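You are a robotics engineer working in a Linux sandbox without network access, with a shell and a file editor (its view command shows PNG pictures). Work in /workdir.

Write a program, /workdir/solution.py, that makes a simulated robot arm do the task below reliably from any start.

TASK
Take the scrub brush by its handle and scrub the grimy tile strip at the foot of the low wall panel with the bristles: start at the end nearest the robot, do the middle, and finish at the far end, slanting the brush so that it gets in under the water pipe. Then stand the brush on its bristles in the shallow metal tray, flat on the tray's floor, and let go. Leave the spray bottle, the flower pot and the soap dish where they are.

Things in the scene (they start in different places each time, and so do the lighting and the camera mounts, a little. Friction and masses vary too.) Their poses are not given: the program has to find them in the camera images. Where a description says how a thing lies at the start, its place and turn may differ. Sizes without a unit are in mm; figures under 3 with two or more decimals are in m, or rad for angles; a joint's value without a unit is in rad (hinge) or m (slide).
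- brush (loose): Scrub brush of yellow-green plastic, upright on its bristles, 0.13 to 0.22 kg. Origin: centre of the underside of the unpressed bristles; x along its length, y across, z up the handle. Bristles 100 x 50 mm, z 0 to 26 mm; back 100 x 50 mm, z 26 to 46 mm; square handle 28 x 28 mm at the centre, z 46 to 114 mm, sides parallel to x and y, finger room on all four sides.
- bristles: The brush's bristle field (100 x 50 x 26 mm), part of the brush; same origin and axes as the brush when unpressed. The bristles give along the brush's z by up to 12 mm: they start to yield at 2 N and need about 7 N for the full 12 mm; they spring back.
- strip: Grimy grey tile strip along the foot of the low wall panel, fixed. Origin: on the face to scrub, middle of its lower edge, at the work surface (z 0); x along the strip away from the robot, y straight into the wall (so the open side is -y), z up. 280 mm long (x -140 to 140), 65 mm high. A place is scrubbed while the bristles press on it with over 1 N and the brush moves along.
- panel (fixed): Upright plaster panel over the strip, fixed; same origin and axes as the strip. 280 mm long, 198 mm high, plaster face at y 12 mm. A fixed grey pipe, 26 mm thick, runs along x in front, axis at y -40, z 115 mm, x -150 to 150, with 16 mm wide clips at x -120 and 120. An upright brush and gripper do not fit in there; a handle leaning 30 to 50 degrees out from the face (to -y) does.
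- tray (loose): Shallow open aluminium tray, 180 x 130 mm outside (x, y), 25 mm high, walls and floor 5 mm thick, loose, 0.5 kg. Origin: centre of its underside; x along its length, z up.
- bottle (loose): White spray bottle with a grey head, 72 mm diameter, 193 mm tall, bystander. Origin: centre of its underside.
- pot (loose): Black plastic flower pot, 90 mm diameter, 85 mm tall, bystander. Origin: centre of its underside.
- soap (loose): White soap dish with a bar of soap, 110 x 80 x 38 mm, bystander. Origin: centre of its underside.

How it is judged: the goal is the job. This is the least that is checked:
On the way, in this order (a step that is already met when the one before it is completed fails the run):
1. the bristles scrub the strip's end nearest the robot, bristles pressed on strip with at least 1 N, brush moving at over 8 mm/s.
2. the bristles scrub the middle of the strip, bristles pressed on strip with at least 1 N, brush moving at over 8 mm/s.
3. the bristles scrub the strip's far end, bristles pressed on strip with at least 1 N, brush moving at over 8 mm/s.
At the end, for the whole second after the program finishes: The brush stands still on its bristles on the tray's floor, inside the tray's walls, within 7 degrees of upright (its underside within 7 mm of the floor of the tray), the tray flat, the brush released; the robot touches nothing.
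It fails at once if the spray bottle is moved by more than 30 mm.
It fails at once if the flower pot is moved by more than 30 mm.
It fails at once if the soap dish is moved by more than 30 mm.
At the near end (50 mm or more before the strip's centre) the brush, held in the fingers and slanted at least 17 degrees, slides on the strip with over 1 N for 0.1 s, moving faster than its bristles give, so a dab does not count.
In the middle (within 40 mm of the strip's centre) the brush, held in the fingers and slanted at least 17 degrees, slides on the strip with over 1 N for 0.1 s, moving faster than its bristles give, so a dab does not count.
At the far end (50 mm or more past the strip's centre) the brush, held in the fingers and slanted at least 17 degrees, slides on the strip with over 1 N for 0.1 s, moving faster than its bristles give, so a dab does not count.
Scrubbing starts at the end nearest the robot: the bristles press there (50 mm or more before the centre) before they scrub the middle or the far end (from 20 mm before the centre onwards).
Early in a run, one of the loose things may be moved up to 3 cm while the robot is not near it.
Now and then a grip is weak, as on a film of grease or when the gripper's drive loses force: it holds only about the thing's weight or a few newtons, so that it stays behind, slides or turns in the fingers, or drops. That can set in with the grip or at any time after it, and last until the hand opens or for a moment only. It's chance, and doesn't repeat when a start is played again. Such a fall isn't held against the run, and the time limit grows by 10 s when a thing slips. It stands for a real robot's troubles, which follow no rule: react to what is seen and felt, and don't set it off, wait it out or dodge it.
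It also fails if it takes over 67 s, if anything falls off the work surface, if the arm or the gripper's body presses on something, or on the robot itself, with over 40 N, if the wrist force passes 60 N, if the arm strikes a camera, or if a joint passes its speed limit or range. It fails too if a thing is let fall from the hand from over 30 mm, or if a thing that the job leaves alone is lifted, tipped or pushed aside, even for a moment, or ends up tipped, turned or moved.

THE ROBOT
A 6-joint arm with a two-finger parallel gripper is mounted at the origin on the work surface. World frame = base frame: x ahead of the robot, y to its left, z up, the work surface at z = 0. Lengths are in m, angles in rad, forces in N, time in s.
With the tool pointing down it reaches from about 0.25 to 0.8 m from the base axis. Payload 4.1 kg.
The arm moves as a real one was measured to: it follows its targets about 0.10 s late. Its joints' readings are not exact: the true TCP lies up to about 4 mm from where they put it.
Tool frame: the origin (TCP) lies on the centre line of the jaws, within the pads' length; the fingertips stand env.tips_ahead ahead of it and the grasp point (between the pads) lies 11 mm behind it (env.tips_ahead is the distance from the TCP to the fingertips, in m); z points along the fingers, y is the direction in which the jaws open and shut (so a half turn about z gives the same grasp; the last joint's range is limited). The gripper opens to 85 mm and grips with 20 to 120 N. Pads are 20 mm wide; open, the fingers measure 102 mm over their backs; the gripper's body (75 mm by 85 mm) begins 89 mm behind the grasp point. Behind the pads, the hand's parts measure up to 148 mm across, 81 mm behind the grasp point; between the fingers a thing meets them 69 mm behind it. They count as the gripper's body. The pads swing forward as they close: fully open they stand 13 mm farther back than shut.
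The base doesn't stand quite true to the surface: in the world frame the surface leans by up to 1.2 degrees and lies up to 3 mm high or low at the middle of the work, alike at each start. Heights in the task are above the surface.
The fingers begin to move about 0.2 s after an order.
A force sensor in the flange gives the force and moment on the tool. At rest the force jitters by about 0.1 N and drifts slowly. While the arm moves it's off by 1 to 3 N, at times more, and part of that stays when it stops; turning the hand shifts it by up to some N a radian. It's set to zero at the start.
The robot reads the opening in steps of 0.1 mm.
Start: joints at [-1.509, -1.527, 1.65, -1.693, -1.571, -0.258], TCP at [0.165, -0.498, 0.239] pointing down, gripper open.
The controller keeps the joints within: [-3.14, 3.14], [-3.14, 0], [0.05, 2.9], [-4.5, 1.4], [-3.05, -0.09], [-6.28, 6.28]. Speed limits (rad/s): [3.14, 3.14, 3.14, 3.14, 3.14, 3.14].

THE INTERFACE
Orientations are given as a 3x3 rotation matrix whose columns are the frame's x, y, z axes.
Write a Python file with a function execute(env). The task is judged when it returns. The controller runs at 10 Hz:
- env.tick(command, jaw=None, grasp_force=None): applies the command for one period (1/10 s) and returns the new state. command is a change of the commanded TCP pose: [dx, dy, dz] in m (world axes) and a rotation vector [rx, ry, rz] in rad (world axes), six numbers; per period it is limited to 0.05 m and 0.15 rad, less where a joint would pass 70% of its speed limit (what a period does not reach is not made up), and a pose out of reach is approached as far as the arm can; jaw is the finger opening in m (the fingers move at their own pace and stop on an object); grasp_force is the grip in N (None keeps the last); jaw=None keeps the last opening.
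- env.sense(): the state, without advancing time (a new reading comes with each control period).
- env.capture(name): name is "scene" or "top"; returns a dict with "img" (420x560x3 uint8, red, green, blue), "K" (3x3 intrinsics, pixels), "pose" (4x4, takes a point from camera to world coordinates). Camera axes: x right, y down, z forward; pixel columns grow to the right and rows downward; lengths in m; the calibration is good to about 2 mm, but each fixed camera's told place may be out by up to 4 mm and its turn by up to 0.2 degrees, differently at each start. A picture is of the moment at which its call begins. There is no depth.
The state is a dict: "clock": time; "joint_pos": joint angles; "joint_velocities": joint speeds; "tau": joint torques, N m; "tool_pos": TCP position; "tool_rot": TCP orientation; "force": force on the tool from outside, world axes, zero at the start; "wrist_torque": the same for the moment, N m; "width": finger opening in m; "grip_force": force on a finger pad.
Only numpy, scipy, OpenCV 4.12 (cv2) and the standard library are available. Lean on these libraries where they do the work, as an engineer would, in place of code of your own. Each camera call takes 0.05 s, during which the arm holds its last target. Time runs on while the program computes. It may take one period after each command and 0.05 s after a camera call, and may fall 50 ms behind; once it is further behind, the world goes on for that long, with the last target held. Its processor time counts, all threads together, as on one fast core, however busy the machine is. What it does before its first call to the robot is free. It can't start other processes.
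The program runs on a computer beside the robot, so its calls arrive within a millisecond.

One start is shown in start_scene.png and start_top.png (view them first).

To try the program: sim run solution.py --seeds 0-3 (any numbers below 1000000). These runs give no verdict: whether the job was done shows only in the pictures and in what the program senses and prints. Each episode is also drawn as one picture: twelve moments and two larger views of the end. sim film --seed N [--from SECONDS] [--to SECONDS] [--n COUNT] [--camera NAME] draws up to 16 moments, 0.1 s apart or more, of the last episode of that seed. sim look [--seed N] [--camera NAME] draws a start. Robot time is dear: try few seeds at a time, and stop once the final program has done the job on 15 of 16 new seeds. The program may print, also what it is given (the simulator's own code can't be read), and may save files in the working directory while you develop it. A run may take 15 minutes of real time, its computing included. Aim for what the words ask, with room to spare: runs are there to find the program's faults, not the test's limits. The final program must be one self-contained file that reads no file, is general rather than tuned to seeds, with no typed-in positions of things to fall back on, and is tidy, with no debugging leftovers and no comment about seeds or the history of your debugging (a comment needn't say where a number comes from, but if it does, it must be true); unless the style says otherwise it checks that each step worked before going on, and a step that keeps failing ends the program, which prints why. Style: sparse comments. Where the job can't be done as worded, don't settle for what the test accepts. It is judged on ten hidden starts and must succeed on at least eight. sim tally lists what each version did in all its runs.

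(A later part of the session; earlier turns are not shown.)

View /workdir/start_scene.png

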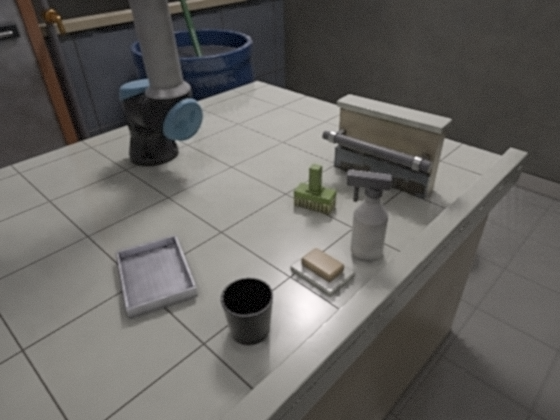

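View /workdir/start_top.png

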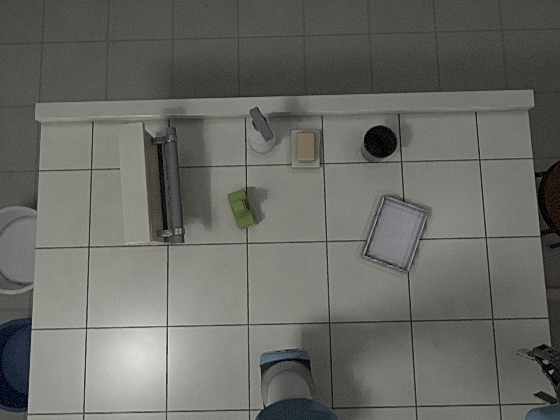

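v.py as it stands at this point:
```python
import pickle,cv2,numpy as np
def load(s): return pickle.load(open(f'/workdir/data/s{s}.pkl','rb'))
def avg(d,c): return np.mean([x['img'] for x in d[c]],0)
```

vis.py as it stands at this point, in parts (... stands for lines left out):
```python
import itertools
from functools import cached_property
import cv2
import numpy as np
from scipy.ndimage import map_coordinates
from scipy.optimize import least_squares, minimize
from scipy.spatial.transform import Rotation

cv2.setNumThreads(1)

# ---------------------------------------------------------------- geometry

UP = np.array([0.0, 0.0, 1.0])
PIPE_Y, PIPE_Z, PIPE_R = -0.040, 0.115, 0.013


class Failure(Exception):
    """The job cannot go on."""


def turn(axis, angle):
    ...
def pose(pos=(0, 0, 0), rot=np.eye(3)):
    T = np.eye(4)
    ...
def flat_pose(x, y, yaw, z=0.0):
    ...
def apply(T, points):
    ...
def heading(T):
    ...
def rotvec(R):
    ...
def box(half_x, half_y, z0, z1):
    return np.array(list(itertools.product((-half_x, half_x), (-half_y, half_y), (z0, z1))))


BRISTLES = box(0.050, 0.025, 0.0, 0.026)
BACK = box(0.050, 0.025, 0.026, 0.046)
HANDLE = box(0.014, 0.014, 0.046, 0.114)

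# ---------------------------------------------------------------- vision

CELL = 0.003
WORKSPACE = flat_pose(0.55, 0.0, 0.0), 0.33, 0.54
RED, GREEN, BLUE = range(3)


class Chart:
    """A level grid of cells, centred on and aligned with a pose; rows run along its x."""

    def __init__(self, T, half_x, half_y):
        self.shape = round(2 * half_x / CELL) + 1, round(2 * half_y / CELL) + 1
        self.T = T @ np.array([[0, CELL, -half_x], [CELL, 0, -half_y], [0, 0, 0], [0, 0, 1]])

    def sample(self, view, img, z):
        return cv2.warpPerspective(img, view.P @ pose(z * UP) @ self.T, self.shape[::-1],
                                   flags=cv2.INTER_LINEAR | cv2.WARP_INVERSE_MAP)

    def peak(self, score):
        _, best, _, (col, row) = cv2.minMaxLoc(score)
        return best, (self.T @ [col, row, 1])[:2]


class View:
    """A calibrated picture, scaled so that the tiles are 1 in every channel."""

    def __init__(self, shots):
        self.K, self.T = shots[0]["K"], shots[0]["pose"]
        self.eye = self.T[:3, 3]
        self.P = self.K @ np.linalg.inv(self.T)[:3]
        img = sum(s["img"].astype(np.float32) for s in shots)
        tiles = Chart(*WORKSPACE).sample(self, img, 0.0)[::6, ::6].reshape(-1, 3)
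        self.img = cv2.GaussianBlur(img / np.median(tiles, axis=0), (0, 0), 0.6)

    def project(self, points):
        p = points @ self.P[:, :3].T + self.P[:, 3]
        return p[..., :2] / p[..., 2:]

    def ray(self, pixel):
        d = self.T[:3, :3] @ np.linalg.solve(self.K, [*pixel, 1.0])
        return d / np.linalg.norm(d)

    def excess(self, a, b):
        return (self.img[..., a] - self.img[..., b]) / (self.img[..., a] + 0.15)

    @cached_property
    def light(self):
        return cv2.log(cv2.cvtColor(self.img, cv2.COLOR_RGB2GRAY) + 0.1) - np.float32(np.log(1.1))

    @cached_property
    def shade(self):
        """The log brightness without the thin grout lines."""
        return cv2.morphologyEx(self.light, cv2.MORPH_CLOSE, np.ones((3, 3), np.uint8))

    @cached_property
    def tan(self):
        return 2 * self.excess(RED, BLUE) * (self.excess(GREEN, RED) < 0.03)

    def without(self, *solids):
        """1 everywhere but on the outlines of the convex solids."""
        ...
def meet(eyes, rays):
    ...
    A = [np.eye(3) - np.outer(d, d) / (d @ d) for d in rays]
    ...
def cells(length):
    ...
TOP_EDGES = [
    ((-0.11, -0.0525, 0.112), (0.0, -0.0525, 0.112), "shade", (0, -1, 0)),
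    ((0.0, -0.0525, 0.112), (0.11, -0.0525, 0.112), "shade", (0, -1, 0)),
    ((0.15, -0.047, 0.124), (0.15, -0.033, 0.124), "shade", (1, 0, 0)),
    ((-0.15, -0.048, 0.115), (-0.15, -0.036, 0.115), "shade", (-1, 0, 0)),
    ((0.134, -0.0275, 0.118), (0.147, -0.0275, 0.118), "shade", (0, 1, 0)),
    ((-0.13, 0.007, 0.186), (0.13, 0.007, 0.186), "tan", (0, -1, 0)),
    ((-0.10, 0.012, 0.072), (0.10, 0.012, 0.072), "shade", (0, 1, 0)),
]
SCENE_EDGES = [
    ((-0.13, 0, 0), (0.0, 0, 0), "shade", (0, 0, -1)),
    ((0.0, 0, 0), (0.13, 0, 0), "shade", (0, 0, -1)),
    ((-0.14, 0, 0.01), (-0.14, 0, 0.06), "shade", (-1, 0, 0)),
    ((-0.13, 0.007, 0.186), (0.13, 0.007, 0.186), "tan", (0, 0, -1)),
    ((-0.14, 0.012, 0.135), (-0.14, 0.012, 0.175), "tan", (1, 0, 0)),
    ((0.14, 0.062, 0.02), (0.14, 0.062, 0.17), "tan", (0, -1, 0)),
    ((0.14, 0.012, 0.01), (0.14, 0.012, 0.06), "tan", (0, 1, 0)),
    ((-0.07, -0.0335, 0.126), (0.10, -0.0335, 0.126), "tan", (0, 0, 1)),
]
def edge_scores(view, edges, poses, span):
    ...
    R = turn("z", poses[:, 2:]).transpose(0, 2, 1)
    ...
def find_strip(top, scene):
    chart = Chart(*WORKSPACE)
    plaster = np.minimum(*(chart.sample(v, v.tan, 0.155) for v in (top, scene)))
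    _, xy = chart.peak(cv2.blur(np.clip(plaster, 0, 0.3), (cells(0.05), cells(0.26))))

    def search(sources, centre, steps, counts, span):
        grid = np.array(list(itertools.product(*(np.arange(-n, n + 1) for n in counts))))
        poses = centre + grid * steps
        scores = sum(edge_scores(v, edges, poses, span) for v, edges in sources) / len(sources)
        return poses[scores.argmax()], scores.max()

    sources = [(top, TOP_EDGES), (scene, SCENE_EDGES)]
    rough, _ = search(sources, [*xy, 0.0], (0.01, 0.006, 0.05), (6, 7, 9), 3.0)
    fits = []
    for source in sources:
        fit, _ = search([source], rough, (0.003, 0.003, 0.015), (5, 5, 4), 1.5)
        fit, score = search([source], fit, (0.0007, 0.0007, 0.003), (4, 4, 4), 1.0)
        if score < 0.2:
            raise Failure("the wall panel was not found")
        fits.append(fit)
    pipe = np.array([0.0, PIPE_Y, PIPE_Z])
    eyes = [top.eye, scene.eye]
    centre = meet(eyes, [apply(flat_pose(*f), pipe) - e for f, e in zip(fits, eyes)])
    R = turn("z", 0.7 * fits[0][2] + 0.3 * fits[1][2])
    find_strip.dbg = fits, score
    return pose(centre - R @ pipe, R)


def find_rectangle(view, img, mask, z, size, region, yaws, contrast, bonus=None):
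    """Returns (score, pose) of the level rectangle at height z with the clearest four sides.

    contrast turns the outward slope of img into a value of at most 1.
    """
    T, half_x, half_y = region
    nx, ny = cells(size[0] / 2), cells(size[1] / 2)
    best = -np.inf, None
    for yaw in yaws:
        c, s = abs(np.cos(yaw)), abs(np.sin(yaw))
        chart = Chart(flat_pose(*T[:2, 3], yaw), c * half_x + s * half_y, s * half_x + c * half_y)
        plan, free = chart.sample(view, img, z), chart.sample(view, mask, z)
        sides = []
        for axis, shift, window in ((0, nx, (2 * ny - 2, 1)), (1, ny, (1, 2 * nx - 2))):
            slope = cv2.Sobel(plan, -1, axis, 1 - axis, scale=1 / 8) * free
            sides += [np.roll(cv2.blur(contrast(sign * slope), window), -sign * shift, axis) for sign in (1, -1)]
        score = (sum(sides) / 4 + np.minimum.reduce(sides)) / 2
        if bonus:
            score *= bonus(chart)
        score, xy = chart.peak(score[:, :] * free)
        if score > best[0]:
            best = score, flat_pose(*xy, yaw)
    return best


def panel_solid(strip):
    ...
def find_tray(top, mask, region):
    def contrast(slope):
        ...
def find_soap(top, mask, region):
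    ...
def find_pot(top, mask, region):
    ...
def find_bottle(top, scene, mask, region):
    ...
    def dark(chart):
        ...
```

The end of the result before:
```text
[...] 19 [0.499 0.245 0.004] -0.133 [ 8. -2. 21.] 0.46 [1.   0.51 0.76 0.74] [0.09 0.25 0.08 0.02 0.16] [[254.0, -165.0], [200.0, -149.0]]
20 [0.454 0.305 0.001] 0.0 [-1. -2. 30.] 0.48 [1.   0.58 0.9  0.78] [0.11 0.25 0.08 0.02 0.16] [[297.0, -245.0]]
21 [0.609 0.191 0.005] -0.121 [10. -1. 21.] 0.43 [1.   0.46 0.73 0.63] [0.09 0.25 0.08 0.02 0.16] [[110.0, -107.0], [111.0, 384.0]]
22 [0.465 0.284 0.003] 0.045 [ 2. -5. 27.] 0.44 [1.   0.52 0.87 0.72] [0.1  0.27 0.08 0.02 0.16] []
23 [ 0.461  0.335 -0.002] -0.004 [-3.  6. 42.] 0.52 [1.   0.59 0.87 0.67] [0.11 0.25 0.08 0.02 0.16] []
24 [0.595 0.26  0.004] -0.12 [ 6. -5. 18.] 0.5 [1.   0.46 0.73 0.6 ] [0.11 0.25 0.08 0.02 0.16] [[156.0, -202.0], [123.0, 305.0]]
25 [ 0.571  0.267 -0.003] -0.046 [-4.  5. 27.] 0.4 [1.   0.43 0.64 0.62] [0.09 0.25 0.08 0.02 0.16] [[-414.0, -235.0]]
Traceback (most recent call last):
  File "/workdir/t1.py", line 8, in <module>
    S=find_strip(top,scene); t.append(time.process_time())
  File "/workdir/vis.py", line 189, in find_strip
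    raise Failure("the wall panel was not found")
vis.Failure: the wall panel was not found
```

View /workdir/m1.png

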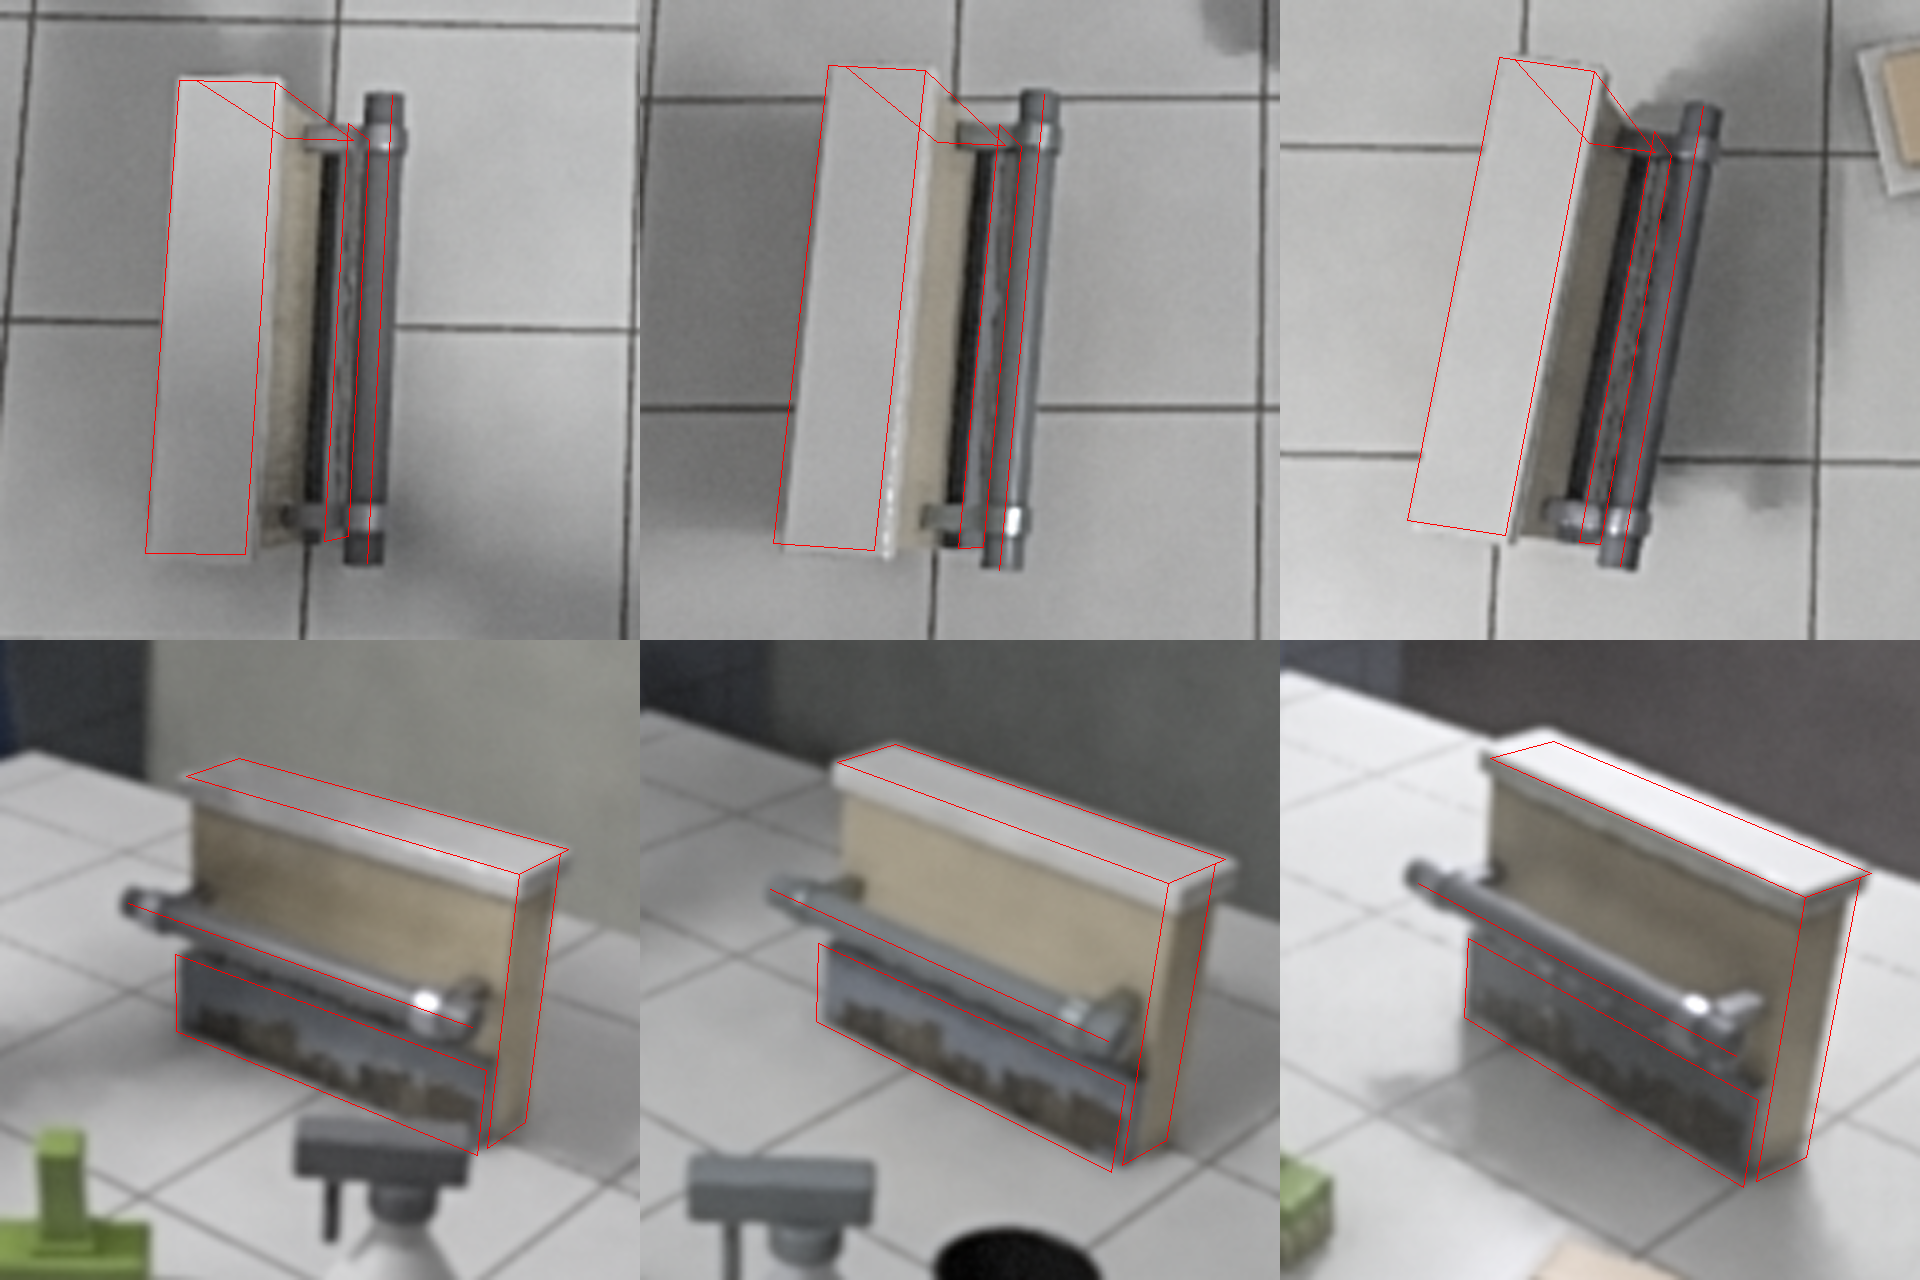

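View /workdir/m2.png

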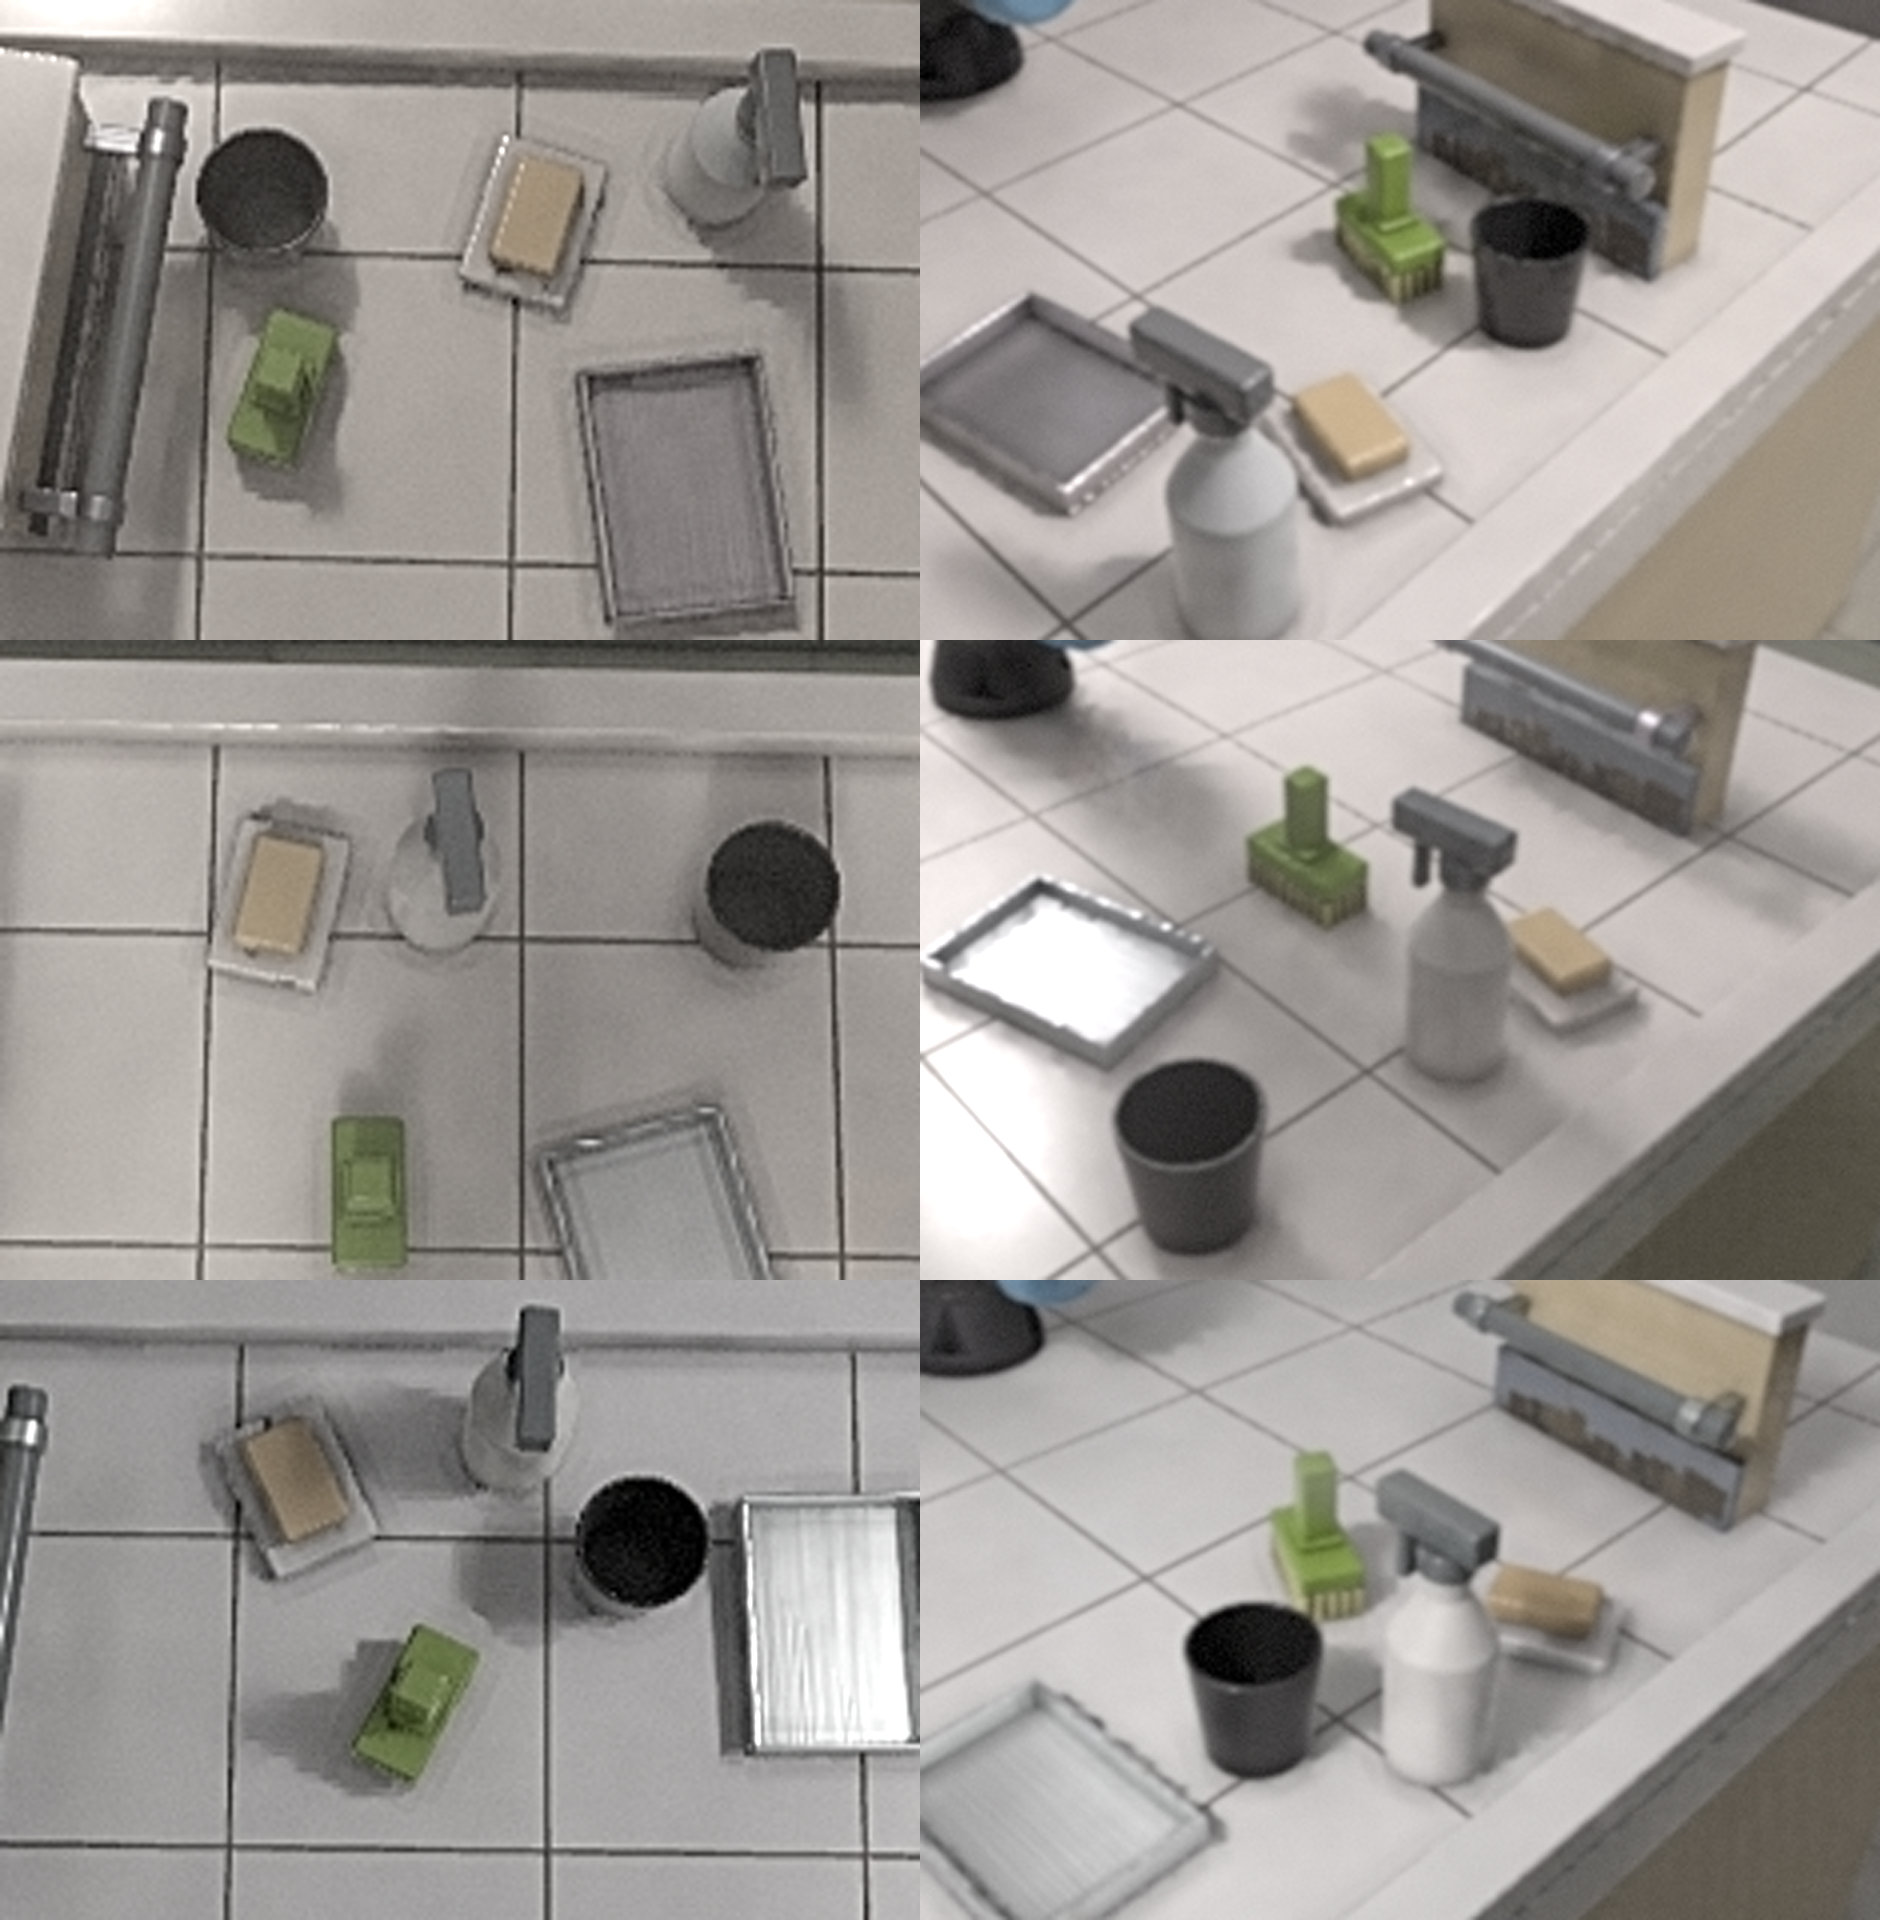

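```bash
cd /workdir; python3 - <<'E'
s=open('vis.py').read()
s=s.replace('''    plaster = np.minimum(*(chart.sample(v, v.tan, 0.155) for v in (top, scene)))
    _, xy = chart.peak(cv2.blur(np.clip(plaster, 0, 0.3), (cells(0.05), cells(0.26))))
''','''    cues = [chart.sample(scene, scene.tan, 0.155), chart.sample(top, -top.shade, 0.05)]
    plaster, dark = (cv2.blur(np.clip(c, 0, 0.4), (cells(0.05), cells(0.26))) for c in cues)
    _, xy = chart.peak(plaster * dark)
''')
a=s.index('    pipe = np.array([0.0, PIPE_Y'); b=s.index('def find_rectangle')
s=s[:a]+'''    # Each fit assumed a level surface; the pipe's two ends, triangulated, give its true height and lean.
    pipe = np.array([[-0.15, PIPE_Y, PIPE_Z], [0.15, PIPE_Y, PIPE_Z]])
    eyes = [top.eye, scene.eye]
    near, far = (meet(eyes, [apply(flat_pose(*f), end) - e for f, e in zip(fits, eyes)]) for end in pipe)
    sights = [np.cross(*(apply(flat_pose(*f), pipe) - e)) for f, e in zip(fits, eyes)]
    axis = np.cross(*sights)
    axis *= np.sign(axis @ (far - near)) / np.linalg.norm(axis)
    R = turn("ZY", [np.arctan2(axis[1], axis[0]), np.clip(-axis[2], -MAX_LEAN, MAX_LEAN)])
    find_strip.dbg = fits, score
    return pose((near + far) / 2 - R @ pipe.mean(axis=0), R)


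'''+s[b:]
s=s.replace("PIPE_Y, PIPE_Z, PIPE_R =","MAX_LEAN = np.radians(1.2)\nPIPE_Y, PIPE_Z, PIPE_R =")
s=s.replace('''    @cached_property
    def tan(self):''','''    @cached_property
    def green(self):
        return np.minimum(self.excess(GREEN, RED), 0.7 * self.excess(GREEN, BLUE))

    @cached_property
    def tan(self):''')
s+='''

def brush_outline(view, near=None):
    """Pixels on the outline of the brush's green plastic; near is a point to look around."""
    if near is None:
        T, half_x, half_y = WORKSPACE
        region = apply(T, box(half_x + 0.03, half_y, 0.0, 0.0))
    else:
        region = near + box(0.1, 0.1, -0.1, 0.1)
    green = view.green * (1 - view.without(region))
    strong = green[green > 0.08]
    if len(strong) < 25:
        return np.empty((0, 2))
    x, y, w, h = cv2.boundingRect(np.uint8(green > 0.08))
    x, y = max(x - 3, 0), max(y - 3, 0)
    zoomed = cv2.resize(green[y:y + h + 6, x:x + w + 6], None, fx=3, fy=3)
    contours, _ = cv2.findContours(np.uint8(zoomed > 0.55 * np.median(strong)), cv2.RETR_EXTERNAL,
                                   cv2.CHAIN_APPROX_NONE)
    areas = [cv2.contourArea(c) for c in contours]
    points = np.vstack([c[:, 0] for c, a in zip(contours, areas) if a > 0.06 * max(areas)])
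    return (points[::5] - 1) / 3 + [x, y]


def outside(view, T, points):
    """The signed distance in pixels of the points from the outline of the plastic of a brush at T."""
    distances = []
    for solid in (BACK, HANDLE):
        corners = view.project(apply(T, solid))
        hull = corners[cv2.convexHull(corners.astype(np.float32), returnPoints=False)[:, 0]]
        normals = (np.roll(hull, -1, axis=0) - hull)[:, ::-1] * [1, -1]
        normals /= np.linalg.norm(normals, axis=1, keepdims=True)
        distances.append((points @ normals.T - np.sum(hull * normals, axis=1)).max(axis=1))
    return np.minimum(*distances)


def fit_brush(sights, guess, shift_sd, turn_sd):
    """Fits the brush to (view, outline) pairs; the spreads about the guess are in world axes.

    Outline inside the model may be the edge of something in front, so it counts for little.
    Each view may be offset a little, for its calibration. Returns the pose and its misfit.
    """
    spread = np.r_[np.broadcast_to(shift_sd, 3), np.broadcast_to(turn_sd, 3), np.full(2 * len(sights), 0.7)]
    pivot = pose(apply(guess, [0, 0, 0.05]))

    def moved(p):
        return pivot @ pose(p[:3], Rotation.from_rotvec(p[3:6]).as_matrix()) @ np.linalg.inv(pivot) @ guess

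    def distances(u):
        p = u * spread
        T = moved(p)
        return np.concatenate([outside(v, T, points + p[6 + 2 * i:8 + 2 * i]) for i, (v, points) in enumerate(sights)])

    def residuals(u, scale):
        d = distances(u)
        s = np.where(d < 0, scale, 3.0)
        return np.r_[np.where(d < 0, d / np.sqrt(1 + (d / s) ** 2), d / (1 + (d / s) ** 2) ** 0.25), u]

    u = np.zeros(len(spread))
    for scale in (3.0, 0.8):
        fit = least_squares(residuals, u, args=(scale,), max_nfev=12, ftol=3e-3)
        u = fit.x
    d = distances(u)
    return moved(u * spread), np.mean(np.where(d < 0, np.minimum(d ** 2, 1), np.minimum(d ** 2, 25)))
'''
open('vis.py','w').write(s)
E
cat > t1.py <<'E'
from v import *; from vis import *
import time,sys
out=[];out2=[];out3=[]
def poly(im,v,T,b,col=(0,0,255)):
    cv2.polylines(im,[cv2.convexHull(np.rint(v.project(apply(T,b))*16).astype('i4'))],True,col,1,cv2.LINE_AA,4)
def brushpic(v,T,pts,f=4,r=35):
    im=np.clip(v.img*170,0,255).astype('u1')[...,::-1]
    c=v.project(apply(T,[0,0,.05])).astype(int)
    im=cv2.resize(cv2.getRectSubPix(im.copy(),(2*r+1,2*r+1),tuple(map(float,c))),None,fx=f,fy=f,interpolation=cv2.INTER_CUBIC)
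    for p in pts: cv2.circle(im,tuple(((p-c+r+.5)*f).astype(int)),1,(255,0,0),-1)
    for b in (BACK,HANDLE): cv2.polylines(im,[cv2.convexHull(np.rint((v.project(apply(T,b))-c+r+.5)*f).astype('i4'))],True,(0,0,255))
    return im
if __name__=='__main__':
  for s in range(30):
    d=load(s); t=[time.process_time()]; top,scene=View(d['top']),View(d['scene'])
    S=find_strip(top,scene); t.append(time.process_time())
    si=[(v,brush_outline(v)) for v in (top,scene)]
    (u,w),(A,B),ang=cv2.minAreaRect(si[0][1].astype('f4')); r=top.ray((u,w)); p=top.eye+r*(.046-top.eye[2])/r[2]
    g=min((flat_pose(*p[:2],y) for y in np.radians(np.arange(-90,90,15))),key=lambda T:np.sum(outside(top,T,si[0][1])**2))
    Bp,mis=fit_brush(si,g,(.03,.03,.005),(.02,.02,1)); t.append(time.process_time())
    out3.append(np.hstack([brushpic(v,Bp,p,3,32) for v,p in si]))
    m=top.without(*panel_solid(S),apply(Bp,box(.056,.031,0,.046)),apply(Bp,HANDLE))
    a=find_tray(top,m,WORKSPACE); t.append(time.process_time())
    b=find_soap(top,m,WORKSPACE); t.append(time.process_time())
    c=find_pot(top,m,WORKSPACE); t.append(time.process_time())
    m*=top.without(apply(a[1],box(.095,.07,0,.025)),apply(b[1],box(.055,.04,0,.03)),apply(c[1],box(.045,.045,0,.085)))
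    e=find_bottle(top,scene,m,WORKSPACE); t.append(time.process_time())
    f,sc=find_strip.dbg
    print(s,np.round(S[:3,3],3),round(heading(S),3),round(S[2,0],3),round(sc,2),'B',np.round(Bp[:3,3],3),round(mis,2),np.round([a[0],b[0],c[0],e[0]],2),np.round(np.diff(t),2),[(n,np.round(apply(np.linalg.inv(S),k[1][:3,3])[:2]*1000).tolist()) for n,k in zip('spb',(b,c,e)) if apply(np.linalg.inv(S),k[1][:3,3])[1]>-.3])
    for v,o,E,sl in((top,out,TOP_EDGES,np.s_[80:330,80:470]),(scene,out2,SCENE_EDGES,np.s_[60:380,80:470])):
        im=np.clip(v.img*170,0,255).astype('u1')[...,::-1].copy()
        for p,q,*_ in E: poly(im,v,S,np.array([p,q]))
        poly(im,v,a[1],box(.09,.065,.025,.025));poly(im,v,b[1],box(.055,.04,0.01,.01),(255,0,0));poly(im,v,c[1],box(.045,.045,.085,.085),(0,255,0));poly(im,v,e[1],box(.043,.013,.17,.193),(0,255,255))
        o.append(im[sl])
  for n,o in(('m1',out),('m2',out2),('m3',out3)): cv2.imwrite(n+'.png',np.vstack([np.hstack(o[i:i+5]) for i in range(0,30,5)]))
E
python3 t1.py
```

```text
0 [0.589 0.355 0.   ] 0.146 -0.021 0.49 B [ 0.474 -0.097 -0.002] 0.55 [1.   0.56 0.82 0.79] [0.11 0.06 0.32 0.08 0.02 0.17] []
1 [0.536 0.239 0.006] -0.137 -0.02 0.48 B [ 0.498 -0.036  0.003] 0.54 [1.   0.53 0.84 0.73] [0.13 0.07 0.28 0.08 0.02 0.16] [('s', [197.0, -183.0])]
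2 [0.465 0.342 0.008] -0.117 -0.019 0.52 B [0.439 0.127 0.001] 0.66 [1.   0.61 0.8  0.86] [0.09 0.07 0.27 0.08 0.02 0.16] []
3 [0.577 0.265 0.002] 0.037 -0.021 0.52 B [ 0.49   0.044 -0.002] 0.51 [1.   0.48 0.82 0.63] [0.09 0.06 0.26 0.08 0.02 0.16] [('s', [107.0, -223.0]), ('b', [-252.0, 347.0])]
4 [0.612 0.272 0.004] -0.061 -0.018 0.5 B [ 0.495 -0.135 -0.005] 0.53 [1.   0.67 0.89 0.77] [0.09 0.05 0.27 0.08 0.02 0.16] [('s', [117.0, -194.0]), ('b', [148.0, -110.0])]
5 [0.543 0.299 0.005] -0.121 -0.019 0.42 B [ 0.496 -0.015 -0.001] 0.52 [1.   0.6  0.84 0.74] [0.09 0.07 0.26 0.08 0.02 0.16] []
6 [0.514 0.297 0.005] -0.036 -0.009 0.51 B [ 0.498 -0.002  0.001] 0.5 [1.   0.51 0.82 0.64] [0.11 0.08 0.36 0.1  0.02 0.16] [('s', [198.0, -229.0])]
7 [ 0.417  0.295 -0.003] 0.096 -0.02 0.5 B [ 0.459 -0.101 -0.003] 0.61 [1.   0.58 0.91 0.6 ] [0.11 0.05 0.25 0.08 0.02 0.16] [('p', [244.0, -290.0]), ('b', [-253.0, -243.0])]
8 [0.544 0.283 0.007] 0.084 -0.01 0.45 B [0.53  0.067 0.005] 0.53 [1.   0.62 0.77 0.7 ] [0.11 0.07 0.26 0.08 0.02 0.16] [('b', [136.0, -231.0])]
9 [0.585 0.275 0.003] -0.066 -0.019 0.46 B [ 0.534  0.124 -0.   ] 0.55 [1.   0.49 0.74 0.69] [0.11 0.07 0.26 0.08 0.02 0.16] [('p', [162.0, -211.0]), ('b', [165.0, -61.0])]
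10 [0.485 0.256 0.002] -0.099 -0.018 0.44 B [ 0.432 -0.127 -0.005] 0.55 [1.   0.57 0.86 0.57] [0.1  0.06 0.26 0.08 0.02 0.17] [('s', [239.0, -188.0])]
11 [ 0.561  0.251 -0.   ] -0.14 -0.018 0.47 B [ 0.52   0.087 -0.003] 0.44 [1.   0.59 0.78 0.86] [0.1  0.08 0.28 0.1  0.02 0.18] [('s', [181.0, -297.0]), ('b', [-338.0, -276.0])]
12 [ 0.597  0.294 -0.003] -0.093 -0.018 0.47 B [ 0.555 -0.013 -0.003] 0.63 [1.   0.62 0.84 0.85] [0.11 0.09 0.28 0.09 0.02 0.17] [('s', [132.0, -212.0])]
13 [0.596 0.359 0.007] -0.064 -0.021 0.43 B [ 0.446 -0.065 -0.004] 0.48 [1.   0.58 0.79 0.86] [0.11 0.08 0.27 0.08 0.02 0.17] [('b', [153.0, -287.0])]
14 [0.603 0.283 0.006] 0.123 -0.012 0.44 B [ 0.44  -0.035 -0.001] 0.57 [1.   0.54 0.85 0.61] [0.1  0.05 0.28 0.08 0.02 0.18] [('p', [51.0, -255.0]), ('b', [185.0, 250.0])]
15 [0.471 0.285 0.002] -0.131 -0.018 0.53 B [ 0.438 -0.001 -0.004] 0.48 [1.   0.48 0.82 0.54] [0.1  0.08 0.28 0.08 0.02 0.17] [('s', [271.0, -153.0]), ('p', [293.0, -294.0])]
16 [ 0.501  0.289 -0.   ] -0.036 -0.02 0.49 B [ 0.493 -0.112 -0.006] 0.56 [1.   0.55 0.82 0.6 ] [0.1  0.11 0.28 0.08 0.02 0.17] [('p', [232.0, -239.0]), ('b', [-303.0, -275.0])]
17 [ 0.531  0.319 -0.   ] -0.029 -0.021 0.51 B [0.419 0.105 0.   ] 0.57 [1.   0.59 0.81 0.52] [0.11 0.05 0.27 0.08 0.02 0.17] [('s', [198.0, -242.0]), ('b', [-341.0, -291.0])]
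18 [0.556 0.29  0.001] -0.118 -0.021 0.45 B [ 0.485  0.016 -0.002] 0.51 [1.   0.7  0.71 0.91] [0.09 0.07 0.27 0.08 0.02 0.17] [('s', [164.0, -180.0])]
19 [0.497 0.245 0.004] -0.124 -0.015 0.46 B [0.511 0.148 0.002] 0.57 [1.   0.51 0.76 0.74] [0.11 0.05 0.27 0.08 0.02 0.18] [('s', [254.0, -168.0]), ('p', [279.0, -282.0])]
20 [0.451 0.305 0.001] 0.013 -0.02 0.48 B [ 0.511 -0.003  0.002] 0.52 [1.   0.58 0.9  0.78] [0.1  0.08 0.29 0.08 0.02 0.19] [('b', [296.0, -249.0])]
21 [0.607 0.192 0.005] -0.113 -0.016 0.43 B [0.583 0.061 0.001] 0.5 [1.   0.46 0.74 0.63] [0.1  0.07 0.28 0.08 0.02 0.17] [('s', [133.0, -299.0]), ('p', [111.0, -105.0]), ('b', [116.0, 383.0])]
22 [0.462 0.284 0.003] 0.061 -0.021 0.44 B [ 0.508  0.098 -0.001] 0.57 [1.   0.52 0.87 0.72] [0.1  0.08 0.27 0.08 0.02 0.18] [('p', [237.0, -278.0])]
23 [ 0.458  0.335 -0.002] 0.015 -0.021 0.52 B [ 0.475 -0.027 -0.001] 0.54 [1.   0.59 0.87 0.67] [0.1  0.09 0.3  0.08 0.02 0.17] []
24 [0.594 0.26  0.004] -0.115 -0.012 0.5 B [ 0.586 -0.018  0.   ] 0.57 [1.   0.46 0.73 0.6 ] [0.11 0.05 0.26 0.08 0.02 0.17] [('s', [157.0, -203.0]), ('b', [126.0, 304.0])]
25 [ 0.567  0.268 -0.003] -0.029 -0.021 0.4 B [ 0.515  0.014 -0.003] 0.58 [1.   0.43 0.64 0.62] [0.1  0.07 0.27 0.08 0.02 0.16] [('b', [-414.0, -228.0])]
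26 [ 0.587  0.202 -0.   ] 0.07 -0.016 0.51 B [ 0.583 -0.056 -0.009] 0.62 [1.   0.67 0.82 0.66] [0.1  0.08 0.27 0.08 0.02 0.17] [('s', [96.0, -174.0]), ('b', [-405.0, -169.0])]
27 [0.588 0.237 0.003] -0.04 -0.021 0.49 B [ 0.598  0.055 -0.001] 0.6 [1.   0.6  0.82 0.71] [0.11 0.07 0.27 0.08 0.02 0.17] [('s', [151.0, -189.0]), ('b', [153.0, 196.0])]
28 [0.523 0.334 0.004] -0.135 -0.009 0.45 B [ 0.403 -0.106  0.004] 0.54 [1.   0.53 0.79 0.69] [0.1  0.06 0.29 0.08 0.02 0.17] [('b', [265.0, -254.0])]
29 [0.433 0.279 0.001] -0.06 -0.021 0.47 B [ 0.424 -0.044 -0.003] 0.49 [1.   0.56 0.77 0.74] [0.1  0.05 0.27 0.08 0.02 0.16] [('b', [307.0, 276.0])]
```

View /workdir/m1.png

View /workdir/m3.png

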